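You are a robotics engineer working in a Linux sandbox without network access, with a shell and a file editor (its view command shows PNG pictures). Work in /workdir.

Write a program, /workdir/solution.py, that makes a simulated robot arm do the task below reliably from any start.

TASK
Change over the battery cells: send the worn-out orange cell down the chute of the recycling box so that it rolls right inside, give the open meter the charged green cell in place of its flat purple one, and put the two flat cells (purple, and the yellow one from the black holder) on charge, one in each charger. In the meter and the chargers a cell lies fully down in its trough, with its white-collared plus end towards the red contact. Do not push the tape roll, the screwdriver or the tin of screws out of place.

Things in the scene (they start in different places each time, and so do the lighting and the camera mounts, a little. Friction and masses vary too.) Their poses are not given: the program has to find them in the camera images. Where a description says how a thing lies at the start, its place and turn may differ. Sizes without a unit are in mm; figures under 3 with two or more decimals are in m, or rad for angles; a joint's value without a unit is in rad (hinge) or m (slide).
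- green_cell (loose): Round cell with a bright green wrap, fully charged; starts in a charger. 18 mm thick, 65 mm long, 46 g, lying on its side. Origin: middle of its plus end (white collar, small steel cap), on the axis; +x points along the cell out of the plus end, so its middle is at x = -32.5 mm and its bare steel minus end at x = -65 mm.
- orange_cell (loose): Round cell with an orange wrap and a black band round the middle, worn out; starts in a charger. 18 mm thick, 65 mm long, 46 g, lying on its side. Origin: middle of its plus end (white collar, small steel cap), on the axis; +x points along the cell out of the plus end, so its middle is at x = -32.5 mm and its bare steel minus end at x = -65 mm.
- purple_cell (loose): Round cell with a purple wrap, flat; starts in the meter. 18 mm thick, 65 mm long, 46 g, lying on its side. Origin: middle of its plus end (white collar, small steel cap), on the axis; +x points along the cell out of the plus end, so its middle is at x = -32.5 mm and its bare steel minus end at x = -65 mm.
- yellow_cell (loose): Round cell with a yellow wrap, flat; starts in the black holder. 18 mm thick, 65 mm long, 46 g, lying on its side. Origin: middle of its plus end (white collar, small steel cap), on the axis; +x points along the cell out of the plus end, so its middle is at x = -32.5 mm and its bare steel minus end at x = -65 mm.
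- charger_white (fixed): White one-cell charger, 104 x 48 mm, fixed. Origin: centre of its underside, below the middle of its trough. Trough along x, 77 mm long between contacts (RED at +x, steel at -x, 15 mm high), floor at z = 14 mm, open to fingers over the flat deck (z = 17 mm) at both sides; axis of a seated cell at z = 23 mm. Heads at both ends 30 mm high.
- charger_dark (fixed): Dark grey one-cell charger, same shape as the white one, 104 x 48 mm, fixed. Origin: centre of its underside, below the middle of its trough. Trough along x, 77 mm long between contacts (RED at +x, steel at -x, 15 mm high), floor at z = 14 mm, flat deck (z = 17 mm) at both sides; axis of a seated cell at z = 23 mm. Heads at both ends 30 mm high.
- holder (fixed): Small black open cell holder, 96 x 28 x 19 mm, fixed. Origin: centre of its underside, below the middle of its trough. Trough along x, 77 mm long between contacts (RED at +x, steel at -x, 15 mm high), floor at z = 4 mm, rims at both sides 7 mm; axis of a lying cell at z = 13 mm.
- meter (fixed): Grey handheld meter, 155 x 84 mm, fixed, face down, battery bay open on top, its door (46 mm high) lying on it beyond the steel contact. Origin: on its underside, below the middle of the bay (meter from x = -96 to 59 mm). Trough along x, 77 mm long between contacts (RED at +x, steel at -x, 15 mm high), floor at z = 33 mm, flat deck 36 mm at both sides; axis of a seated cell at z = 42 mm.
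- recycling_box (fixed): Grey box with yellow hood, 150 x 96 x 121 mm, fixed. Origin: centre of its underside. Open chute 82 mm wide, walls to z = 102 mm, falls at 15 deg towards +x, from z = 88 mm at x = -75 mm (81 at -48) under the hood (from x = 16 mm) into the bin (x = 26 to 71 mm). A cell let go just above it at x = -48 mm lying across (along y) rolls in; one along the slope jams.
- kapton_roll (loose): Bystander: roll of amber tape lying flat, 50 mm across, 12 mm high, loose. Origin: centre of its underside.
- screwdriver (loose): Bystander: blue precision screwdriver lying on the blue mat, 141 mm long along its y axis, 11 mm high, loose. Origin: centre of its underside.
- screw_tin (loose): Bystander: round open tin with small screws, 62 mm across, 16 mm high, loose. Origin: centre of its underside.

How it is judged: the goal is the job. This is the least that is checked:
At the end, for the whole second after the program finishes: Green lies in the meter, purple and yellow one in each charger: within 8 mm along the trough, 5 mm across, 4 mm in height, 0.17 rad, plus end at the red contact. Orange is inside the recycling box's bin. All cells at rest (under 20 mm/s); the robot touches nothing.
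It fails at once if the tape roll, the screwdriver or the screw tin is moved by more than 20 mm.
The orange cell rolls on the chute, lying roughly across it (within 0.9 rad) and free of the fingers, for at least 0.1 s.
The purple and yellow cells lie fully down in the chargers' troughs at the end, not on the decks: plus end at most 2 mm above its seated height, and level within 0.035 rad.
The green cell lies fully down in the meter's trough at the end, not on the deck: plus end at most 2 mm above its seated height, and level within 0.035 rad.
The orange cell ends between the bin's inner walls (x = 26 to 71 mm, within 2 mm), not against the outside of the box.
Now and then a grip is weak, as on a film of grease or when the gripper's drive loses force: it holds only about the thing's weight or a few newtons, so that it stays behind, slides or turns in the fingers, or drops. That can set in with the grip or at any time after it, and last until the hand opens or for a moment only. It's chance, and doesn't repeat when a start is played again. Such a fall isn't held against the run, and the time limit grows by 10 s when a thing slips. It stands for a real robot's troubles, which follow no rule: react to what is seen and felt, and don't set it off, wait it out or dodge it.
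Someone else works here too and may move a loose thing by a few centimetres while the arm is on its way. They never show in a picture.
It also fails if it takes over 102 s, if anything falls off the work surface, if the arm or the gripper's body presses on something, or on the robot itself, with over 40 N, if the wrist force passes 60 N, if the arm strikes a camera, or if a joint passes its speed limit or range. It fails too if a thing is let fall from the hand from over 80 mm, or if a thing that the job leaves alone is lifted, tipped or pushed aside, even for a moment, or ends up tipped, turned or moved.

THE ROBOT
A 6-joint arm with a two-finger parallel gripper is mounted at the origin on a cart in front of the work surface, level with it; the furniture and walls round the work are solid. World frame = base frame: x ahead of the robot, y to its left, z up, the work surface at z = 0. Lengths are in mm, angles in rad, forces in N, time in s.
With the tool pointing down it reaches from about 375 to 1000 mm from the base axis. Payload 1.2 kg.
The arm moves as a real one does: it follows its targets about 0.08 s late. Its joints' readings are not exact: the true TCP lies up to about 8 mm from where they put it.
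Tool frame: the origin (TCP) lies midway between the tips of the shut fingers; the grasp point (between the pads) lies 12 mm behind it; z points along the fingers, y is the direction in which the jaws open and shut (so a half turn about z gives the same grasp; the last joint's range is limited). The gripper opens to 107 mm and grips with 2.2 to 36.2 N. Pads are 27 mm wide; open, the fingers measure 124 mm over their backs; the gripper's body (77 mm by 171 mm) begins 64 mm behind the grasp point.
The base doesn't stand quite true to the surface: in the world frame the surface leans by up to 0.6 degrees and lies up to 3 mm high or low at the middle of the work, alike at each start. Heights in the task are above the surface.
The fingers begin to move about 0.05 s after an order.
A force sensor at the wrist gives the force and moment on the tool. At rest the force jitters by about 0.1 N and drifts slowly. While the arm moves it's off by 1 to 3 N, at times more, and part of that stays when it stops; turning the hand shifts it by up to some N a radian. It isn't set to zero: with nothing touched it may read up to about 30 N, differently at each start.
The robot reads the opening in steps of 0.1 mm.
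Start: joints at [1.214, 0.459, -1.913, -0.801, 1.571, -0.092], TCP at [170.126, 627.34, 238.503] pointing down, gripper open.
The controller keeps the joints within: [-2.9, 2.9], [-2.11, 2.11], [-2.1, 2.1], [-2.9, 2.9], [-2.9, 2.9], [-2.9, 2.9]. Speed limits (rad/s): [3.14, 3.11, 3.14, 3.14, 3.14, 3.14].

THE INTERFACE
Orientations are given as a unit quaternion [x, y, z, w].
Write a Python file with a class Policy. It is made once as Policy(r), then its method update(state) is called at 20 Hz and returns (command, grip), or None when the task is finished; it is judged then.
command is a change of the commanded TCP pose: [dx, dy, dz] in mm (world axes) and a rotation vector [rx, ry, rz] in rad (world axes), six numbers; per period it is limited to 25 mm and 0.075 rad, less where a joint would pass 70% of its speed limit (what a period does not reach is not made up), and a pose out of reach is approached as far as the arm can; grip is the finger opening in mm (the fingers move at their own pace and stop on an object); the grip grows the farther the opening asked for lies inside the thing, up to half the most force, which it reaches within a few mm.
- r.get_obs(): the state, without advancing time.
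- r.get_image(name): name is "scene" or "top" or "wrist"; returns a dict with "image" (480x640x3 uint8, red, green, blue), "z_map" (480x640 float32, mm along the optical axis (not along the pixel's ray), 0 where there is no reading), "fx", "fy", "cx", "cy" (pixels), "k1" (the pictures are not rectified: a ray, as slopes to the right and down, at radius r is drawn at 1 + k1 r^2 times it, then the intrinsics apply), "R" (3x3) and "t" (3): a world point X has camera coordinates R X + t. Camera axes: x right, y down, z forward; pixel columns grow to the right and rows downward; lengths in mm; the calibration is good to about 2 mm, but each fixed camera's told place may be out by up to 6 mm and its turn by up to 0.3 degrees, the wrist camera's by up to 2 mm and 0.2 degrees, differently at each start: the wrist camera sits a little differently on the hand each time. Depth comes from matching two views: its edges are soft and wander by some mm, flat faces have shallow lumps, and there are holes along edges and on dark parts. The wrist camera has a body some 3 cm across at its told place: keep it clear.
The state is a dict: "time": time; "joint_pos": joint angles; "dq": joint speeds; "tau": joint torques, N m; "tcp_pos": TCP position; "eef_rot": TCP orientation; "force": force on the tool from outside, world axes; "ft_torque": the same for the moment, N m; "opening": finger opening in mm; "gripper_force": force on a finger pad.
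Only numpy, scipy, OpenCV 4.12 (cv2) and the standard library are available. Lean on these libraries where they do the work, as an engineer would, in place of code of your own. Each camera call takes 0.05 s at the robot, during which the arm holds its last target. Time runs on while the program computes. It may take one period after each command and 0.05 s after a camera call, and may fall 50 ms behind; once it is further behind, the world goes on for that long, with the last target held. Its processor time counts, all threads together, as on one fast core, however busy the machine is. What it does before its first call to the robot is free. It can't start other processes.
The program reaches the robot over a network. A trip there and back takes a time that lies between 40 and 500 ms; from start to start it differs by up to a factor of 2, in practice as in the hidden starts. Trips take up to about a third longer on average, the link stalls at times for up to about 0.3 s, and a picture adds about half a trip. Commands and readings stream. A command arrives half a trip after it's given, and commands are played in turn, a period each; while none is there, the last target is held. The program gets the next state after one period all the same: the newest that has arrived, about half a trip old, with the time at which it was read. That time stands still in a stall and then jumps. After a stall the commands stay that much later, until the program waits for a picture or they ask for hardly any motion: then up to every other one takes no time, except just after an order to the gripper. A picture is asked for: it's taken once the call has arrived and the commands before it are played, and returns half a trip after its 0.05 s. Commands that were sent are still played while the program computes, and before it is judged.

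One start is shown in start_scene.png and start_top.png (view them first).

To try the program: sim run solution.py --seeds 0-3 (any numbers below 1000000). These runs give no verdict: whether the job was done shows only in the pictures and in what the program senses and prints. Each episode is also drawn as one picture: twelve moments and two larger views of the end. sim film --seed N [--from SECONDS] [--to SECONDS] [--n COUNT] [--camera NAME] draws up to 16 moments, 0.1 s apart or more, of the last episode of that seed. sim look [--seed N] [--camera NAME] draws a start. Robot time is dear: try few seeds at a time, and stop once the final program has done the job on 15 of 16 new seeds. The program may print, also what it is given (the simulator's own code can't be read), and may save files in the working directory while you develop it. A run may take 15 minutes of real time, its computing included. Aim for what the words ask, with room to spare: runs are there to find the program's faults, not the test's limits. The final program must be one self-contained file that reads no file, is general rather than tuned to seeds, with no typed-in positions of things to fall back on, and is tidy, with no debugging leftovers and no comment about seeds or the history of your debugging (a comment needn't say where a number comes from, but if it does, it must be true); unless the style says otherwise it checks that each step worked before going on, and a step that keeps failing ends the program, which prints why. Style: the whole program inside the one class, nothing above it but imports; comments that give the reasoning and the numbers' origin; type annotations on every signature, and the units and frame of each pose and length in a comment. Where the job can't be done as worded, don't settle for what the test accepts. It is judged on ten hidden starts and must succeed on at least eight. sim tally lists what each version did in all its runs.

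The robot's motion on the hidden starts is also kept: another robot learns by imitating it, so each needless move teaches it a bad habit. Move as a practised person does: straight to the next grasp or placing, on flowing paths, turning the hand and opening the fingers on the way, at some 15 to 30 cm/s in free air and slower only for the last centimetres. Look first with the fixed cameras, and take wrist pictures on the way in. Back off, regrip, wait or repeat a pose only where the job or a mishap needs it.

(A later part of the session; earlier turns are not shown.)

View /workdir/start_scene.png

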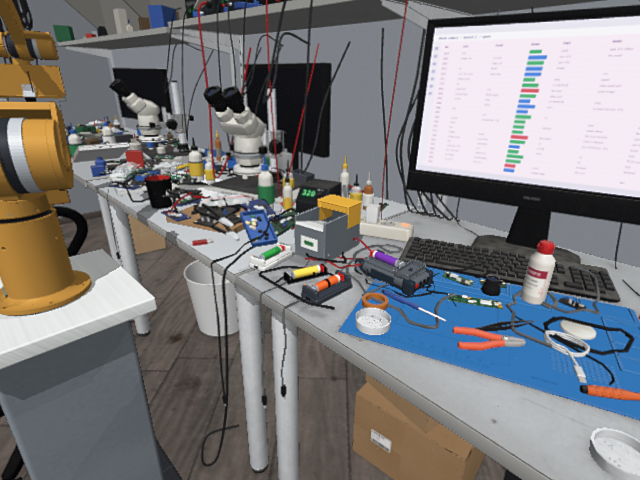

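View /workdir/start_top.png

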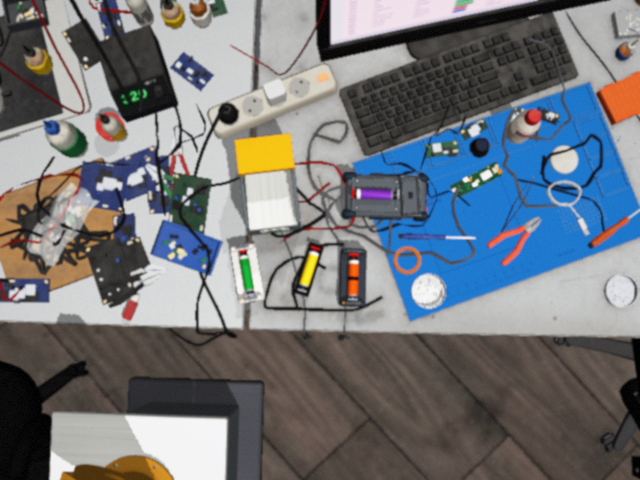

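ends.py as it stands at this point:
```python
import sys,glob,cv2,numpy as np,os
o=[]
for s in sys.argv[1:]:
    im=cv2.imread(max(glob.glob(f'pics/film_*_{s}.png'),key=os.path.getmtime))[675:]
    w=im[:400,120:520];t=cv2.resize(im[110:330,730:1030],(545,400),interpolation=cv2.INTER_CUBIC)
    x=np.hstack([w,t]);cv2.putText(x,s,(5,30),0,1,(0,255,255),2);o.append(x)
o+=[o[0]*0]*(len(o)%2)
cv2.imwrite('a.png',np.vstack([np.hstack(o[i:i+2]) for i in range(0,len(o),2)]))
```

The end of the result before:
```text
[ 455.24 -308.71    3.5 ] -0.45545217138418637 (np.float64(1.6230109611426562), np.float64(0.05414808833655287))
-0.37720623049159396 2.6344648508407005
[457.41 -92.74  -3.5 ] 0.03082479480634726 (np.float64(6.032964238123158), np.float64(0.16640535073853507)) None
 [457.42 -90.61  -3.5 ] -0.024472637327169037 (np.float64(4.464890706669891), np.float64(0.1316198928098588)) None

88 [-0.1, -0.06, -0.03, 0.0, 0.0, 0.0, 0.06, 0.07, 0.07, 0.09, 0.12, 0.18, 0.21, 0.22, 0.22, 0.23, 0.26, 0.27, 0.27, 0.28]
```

```bash
cd /workdir && md5sum solution.py; sim run solution.py --seeds 300-307 | tee f2.txt | grep -v "printed\|drawn" | sed 's/(forces.*limit)//'; python3 ends.py 300 301 302 303 304 305 306 307
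```

View /workdir/a.png

```text
19cd40142a49fef3c85fcb40abffd8ce  solution.py
seed 300: ran (33.71 s, 0.3 s of it while the program computed)
  peaks : {'wrist_N': 1.17, 'joint_speed': 0.45}
    8.3 s, orange cell: it slipped out of the fingers; trying again.
    All four cells are in place after 32.4 s.
seed 301: ran (31.26 s, 0.38 s of it while the program computed)
  peaks : {'wrist_N': 1.74, 'joint_speed': 0.45}
    All four cells are in place after 29.9 s.
seed 302: ran (31.26 s, 0.32 s of it while the program computed)
  peaks : {'wrist_N': 2.46, 'joint_speed': 0.47}
    All four cells are in place after 29.9 s.
seed 303: ran (31.42 s, 0.31 s of it while the program computed)
  peaks : {'wrist_N': 1.34, 'joint_speed': 0.44}
    All four cells are in place after 30.1 s.
seed 304: ran (32.72 s, 0.4 s of it while the program computed)
  peaks : {'wrist_N': 2.23, 'joint_speed': 0.44}
    All four cells are in place after 31.4 s.
seed 305: ran (32.17 s, 0.19 s of it while the program computed)
  peaks : {'wrist_N': 1.27, 'joint_speed': 0.46}
    All four cells are in place after 30.8 s.
seed 306: ran (30.91 s, 0.47 s of it while the program computed)
  peaks : {'wrist_N': 2.09, 'joint_speed': 0.47}
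    All four cells are in place after 29.6 s.
seed 307: ran (31.13 s, 0.17 s of it while the program computed)
  peaks : {'wrist_N': 1.34, 'joint_speed': 0.39}
    All four cells are in place after 29.8 s.
8 run
```

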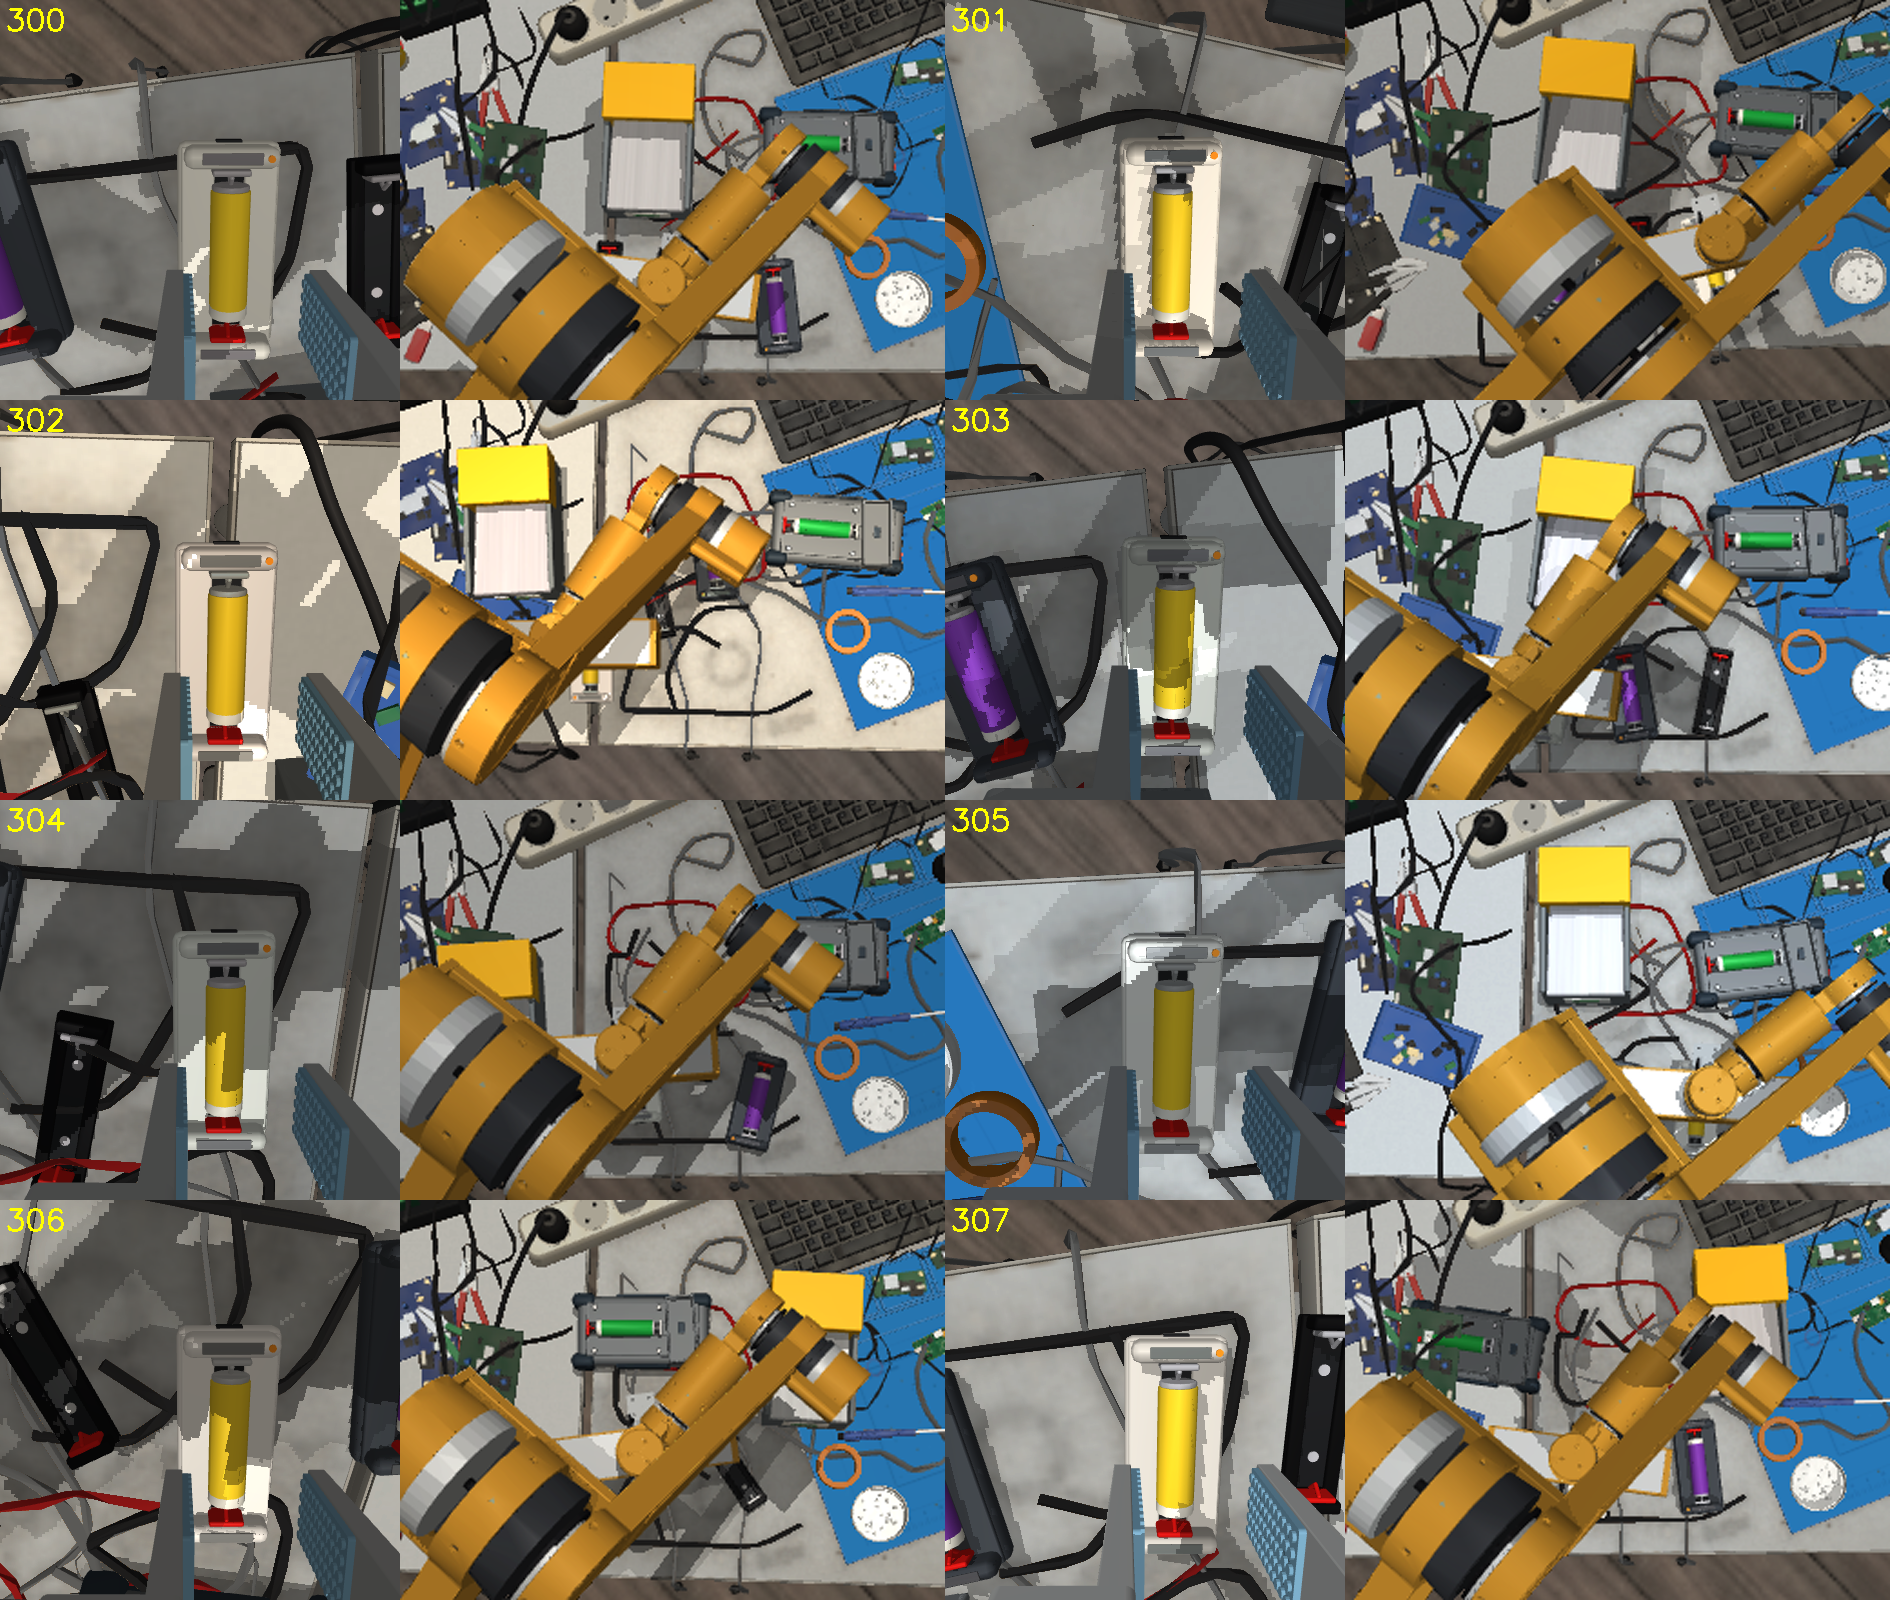

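```bash
cd /workdir && sim run solution.py --seeds 308-315 | tee f3.txt | grep -v "printed\|drawn" | sed 's/(forces.*limit)//'; python3 ends.py 308 309 310 311 312 313 314 315; sim film --seed 303 --from 10.3 --to 11.8 --n 16 --camera wrist; cp $(ls -t pics/part_*303.png | head -1) b.png
```

View /workdir/a.png

View /workdir/b.png

```text
seed 308: ran (31.35 s, 0.61 s of it while the program computed)
  peaks : {'wrist_N': 2.21, 'joint_speed': 0.46}
    All four cells are in place after 30.0 s.
seed 309: ran (31.48 s, 0.45 s of it while the program computed)
  peaks : {'wrist_N': 1.44, 'joint_speed': 0.46}
    All four cells are in place after 30.1 s.
seed 310: ran (44.07 s, 0.53 s of it while the program computed)
  peaks : {'wrist_N': 25.87, 'joint_speed': 0.41}
    23.5 s, green cell: the fingers met something on the way down; trying again.
    25.5 s, green cell: it is not where it was; trying again.
    32.2 s, green cell: the fingers met something on the way down; trying again.
    33.6 s, green cell: the fingers met something on the way down; trying again.
    35.6 s, green cell: it is not where it was; trying again.
    42.7 s, green cell: the fingers met something on the way down; trying again.
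    Stopped at 42.7 s: the green cell was not in place after 6 tries.
seed 311: ran (31.79 s, 0.34 s of it while the program computed)
  peaks : {'wrist_N': 1.38, 'joint_speed': 0.46}
    All four cells are in place after 30.4 s.
seed 312: ran (31.29 s, 0.32 s of it while the program computed)
  peaks : {'wrist_N': 2.17, 'joint_speed': 0.46}
    All four cells are in place after 29.9 s.
seed 313: ran (32.07 s, 0.28 s of it while the program computed)
  peaks : {'wrist_N': 1.21, 'joint_speed': 0.45}
    All four cells are in place after 30.7 s.
seed 314: ran (31.4 s, 0.39 s of it while the program computed)
  peaks : {'wrist_N': 1.42, 'joint_speed': 0.39}
    All four cells are in place after 30.1 s.
seed 315: ran (32.12 s, 0.28 s of it while the program computed)
  peaks : {'wrist_N': 1.55, 'joint_speed': 0.47}
    All four cells are in place after 30.8 s.
8 run
picture: /workdir/pics/part_5_303.png
```

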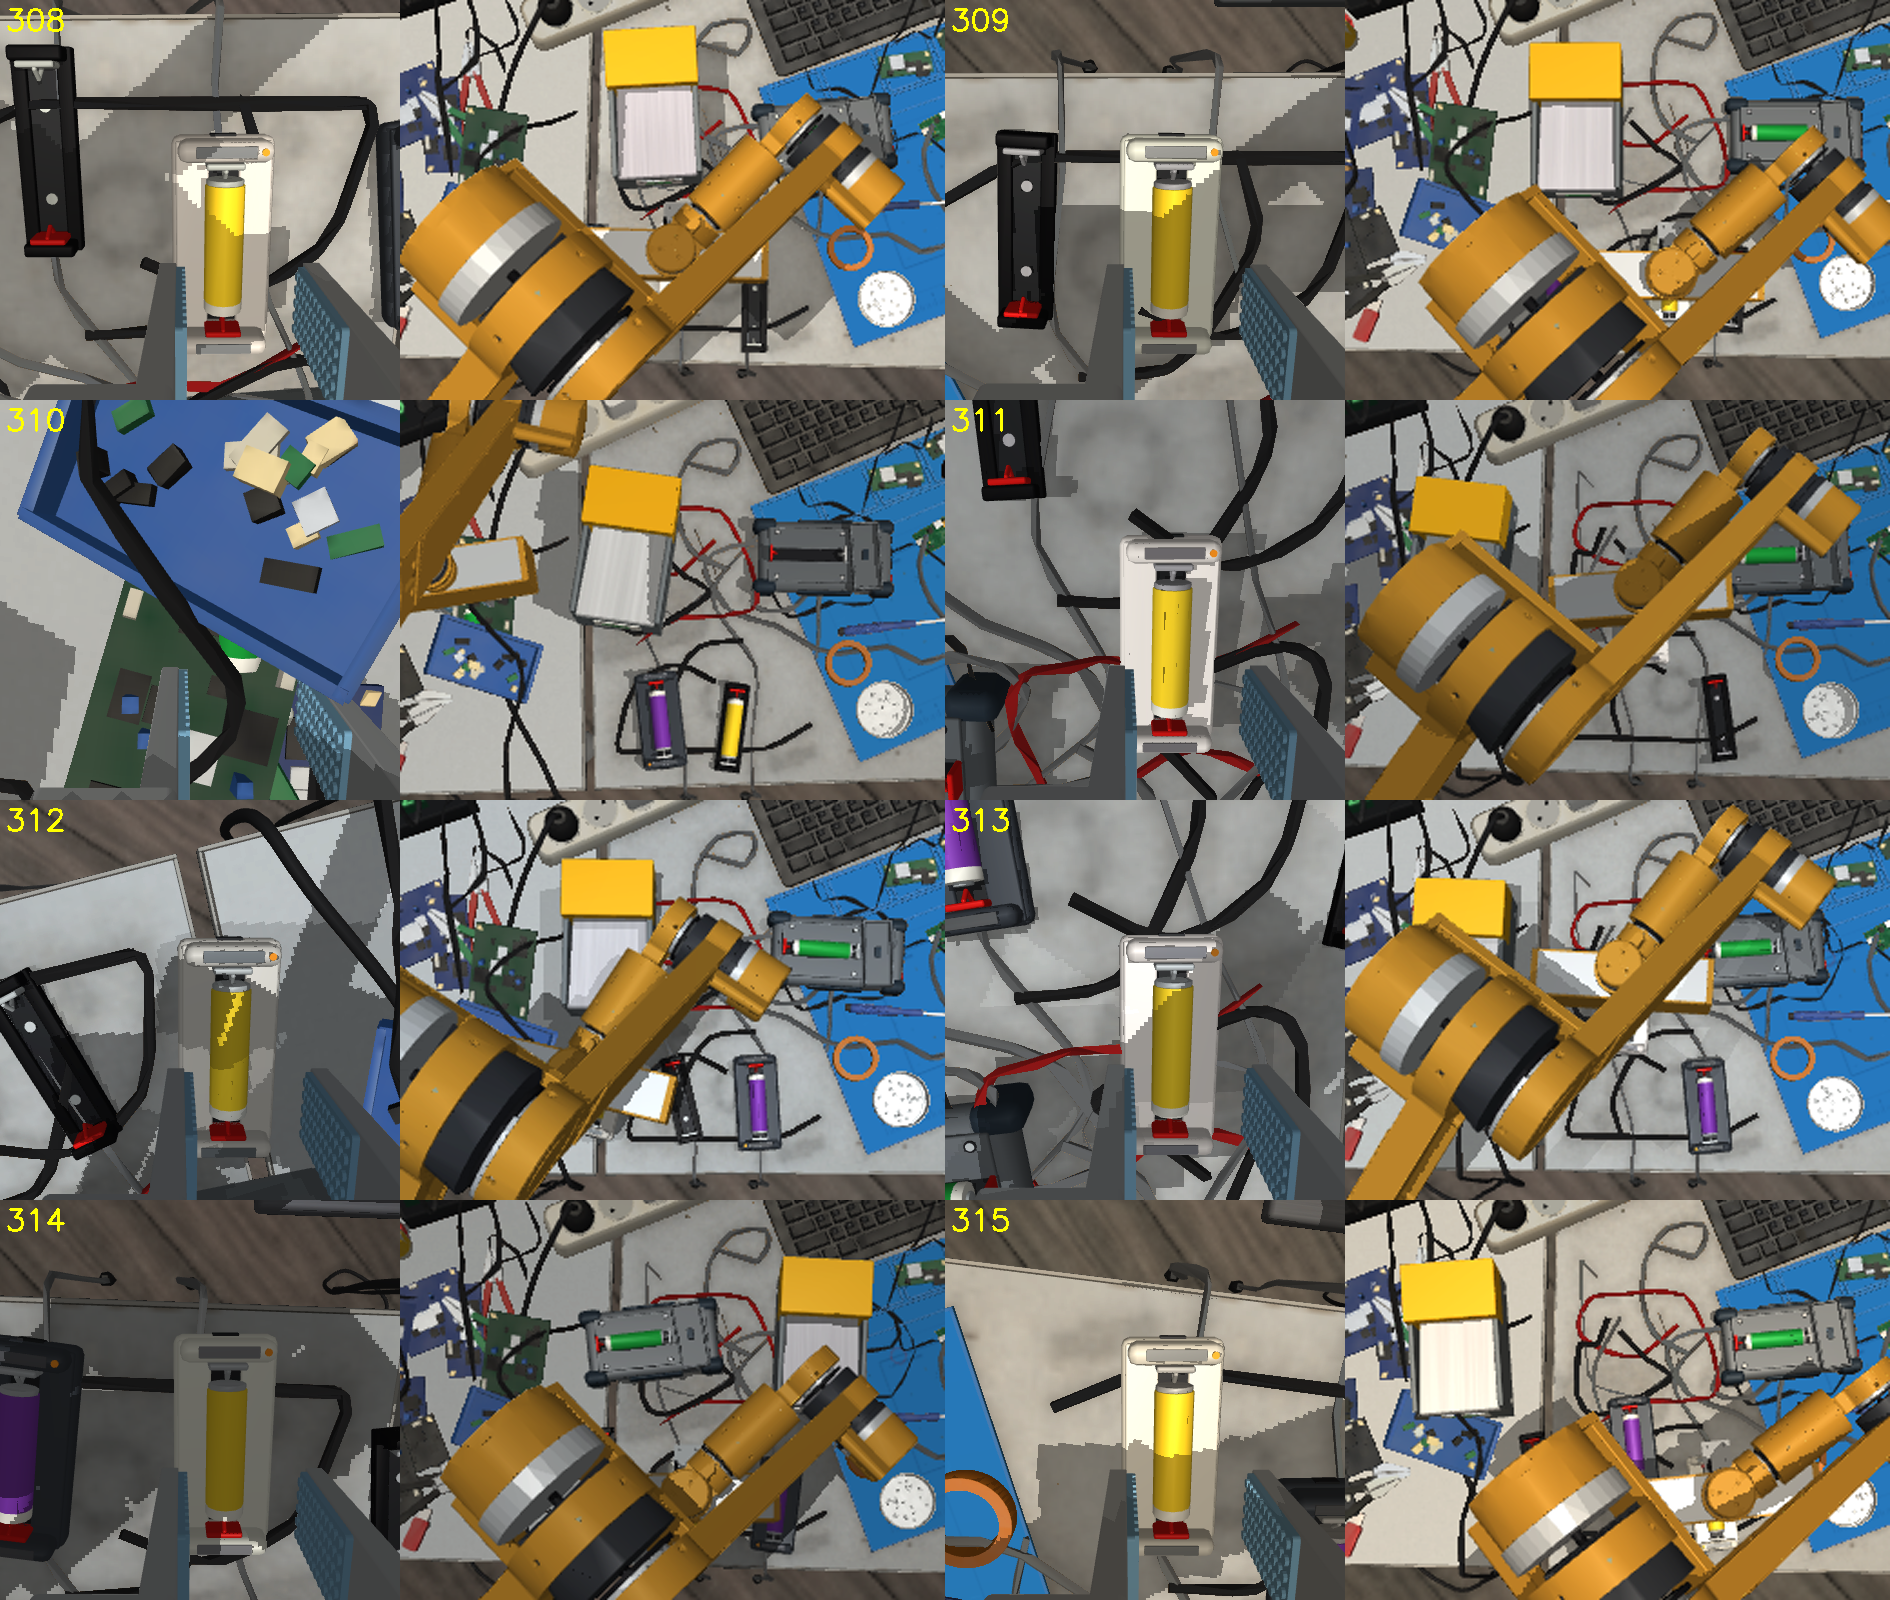

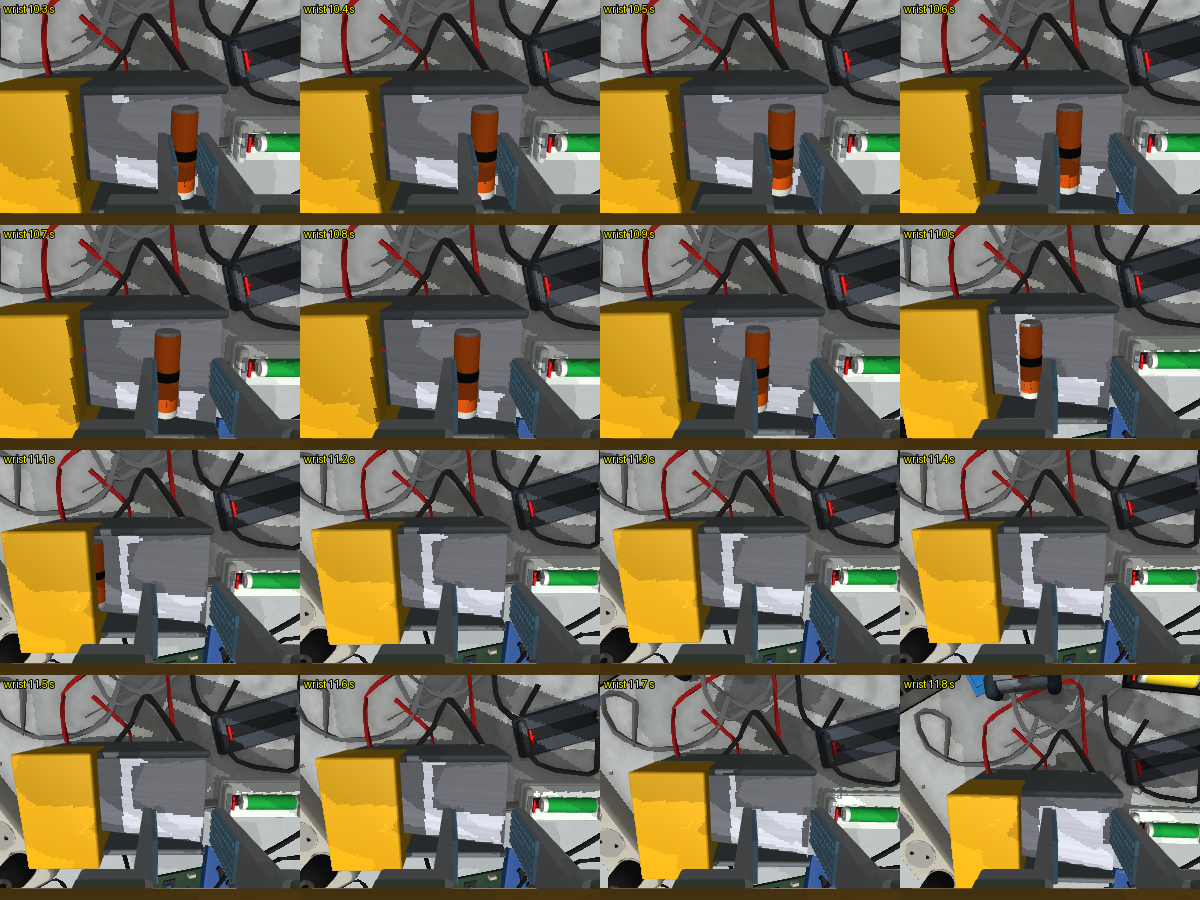

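```bash
cd /workdir && md5sum solution.py; wc -l solution.py; grep -n -i "seed\|debug\|open(\|pickle" solution.py; sim tally | cut -c1-200 | tail -45
```

```text
19cd40142a49fef3c85fcb40abffd8ce  solution.py
1244 solution.py
169:            yield from self._lay_in_the_open(colour, *shift)
196:    def _lay_in_the_open(self, colour: str, take: np.ndarray, put: np.ndarray) -> Generator:
versions 1-2: 15 runs
version 3, ex.py: 2 runs, on seeds 0,7; peak wrist force 44 N, highest fall 0 mm, largest shift of a thing to be left alone 0 mm
version 4, ex2.py: 1 runs, on seeds 0; peak wrist force 20 N, highest fall 0 mm, largest shift of a thing to be left alone 0 mm
version 5, ex3.py: 6 runs, on seeds 2,7,19,25,46,56; peak wrist force 2 N, highest fall 0 mm, largest shift of a thing to be left alone 0 mm
version 6, ex4.py: 1 runs, on seeds 0; peak wrist force 0 N, highest fall 0 mm, largest shift of a thing to be left alone 0 mm
version 7, dev.py: 19 runs, on seeds 0,2,5,7,19,31,49,100-111; peak wrist force 33 N, highest fall 37 mm, largest shift of a thing to be left alone 0 mm
version 8, dev.py: 1 runs, on seeds 105; peak wrist force 35 N, highest fall 29 mm, largest shift of a thing to be left alone 0 mm
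version 9, drop.py: 20 runs, on seeds 120-131; peak wrist force 40 N, highest fall 646 mm, largest shift of a thing to be left alone 5 mm
version 10, dev.py: 1 runs, on seeds 105; peak wrist force 0 N, highest fall 0 mm, largest shift of a thing to be left alone 0 mm
version 11, dev.py: 1 runs, on seeds 105; peak wrist force 4 N, highest fall 29 mm, largest shift of a thing to be left alone 0 mm
version 12, dev.py: 10 runs, on seeds 7,46,56,105,132-134,201,205; peak wrist force 8 N, highest fall 39 mm, largest shift of a thing to be left alone 0 mm
version 13, solution.py: 8 runs, on seeds 200-207; peak wrist force 2 N, highest fall 36 mm, largest shift of a thing to be left alone 5 mm
version 14, solution.py as it stands: 16 runs, on seeds 300-315; peak wrist force 26 N, highest fall 37 mm, largest shift of a thing to be left alone 0 mm
```

```bash
cd /workdir && for s in 200 202 203 204 206 207; do sim film --seed $s --from 0 --to 30 --n 4 --camera top; done > fl.txt; python3 - <<'E'
import cv2,numpy as np
o=[]
for l in open('/workdir/fl.txt'):
    im=cv2.imread(l.split()[-1]);h,w=im.shape[0]//2,im.shape[1]//2
    f=[im[i*h:(i+1)*h,j*w:(j+1)*w][190:320,330:490] for i in(0,1) for j in(0,1)]
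    r=[cv2.resize(x,None,fx=2,fy=2,interpolation=cv2.INTER_CUBIC) for x in f+[np.clip(cv2.absdiff(f[0],f[3]).astype(int)*3,0,255).astype(np.uint8)]]
    x=np.hstack(r);cv2.putText(x,l.split('_')[-1][:3],(5,25),0,.8,(0,255,255),2);o.append(x)
cv2.imwrite('/workdir/a.png',np.vstack(o))
E
```

View /workdir/a.png

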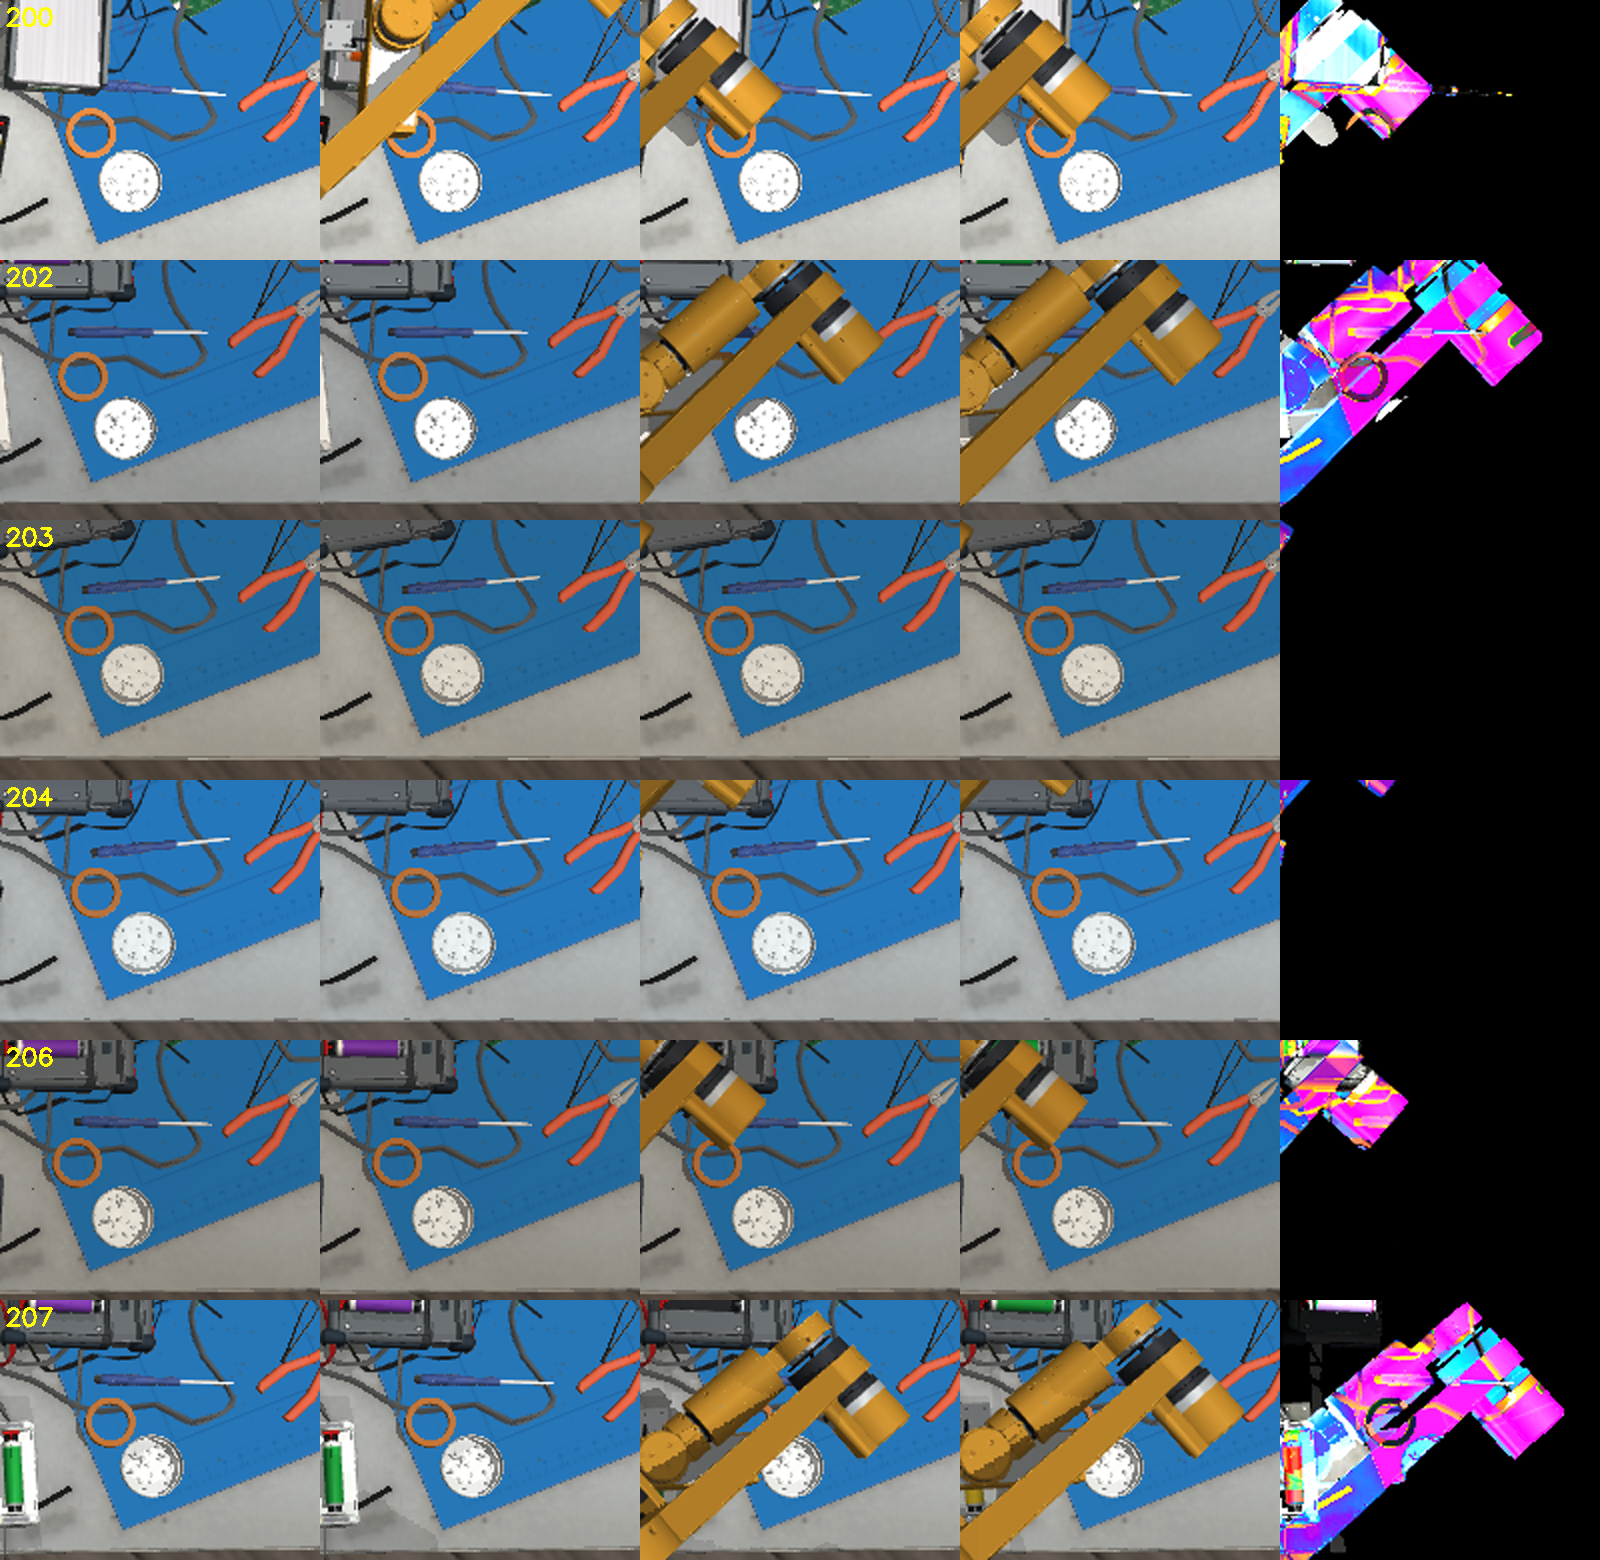

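```bash
cd /workdir && f=$(sim film --seed 200 --from 0 --to 4.5 --n 4 --camera top | awk '{print $NF}'); python3 - <<E
import cv2,numpy as np
im=cv2.imread("$f");h,w=im.shape[0]//2,im.shape[1]//2
for k,(i,j) in enumerate(((0,0),(0,1),(1,0),(1,1))):
    x=im[i*h:(i+1)*h,j*w:(j+1)*w][232:242,415:448].astype(float)
    print(k*1.5,'s: screwdriver tip at column',np.flatnonzero(x[...,2].max(0)>170).max())
E
```

```text
0.0 s: screwdriver tip at column 27
1.5 s: screwdriver tip at column 30
3.0 s: screwdriver tip at column 30
4.5 s: screwdriver tip at column 30
```

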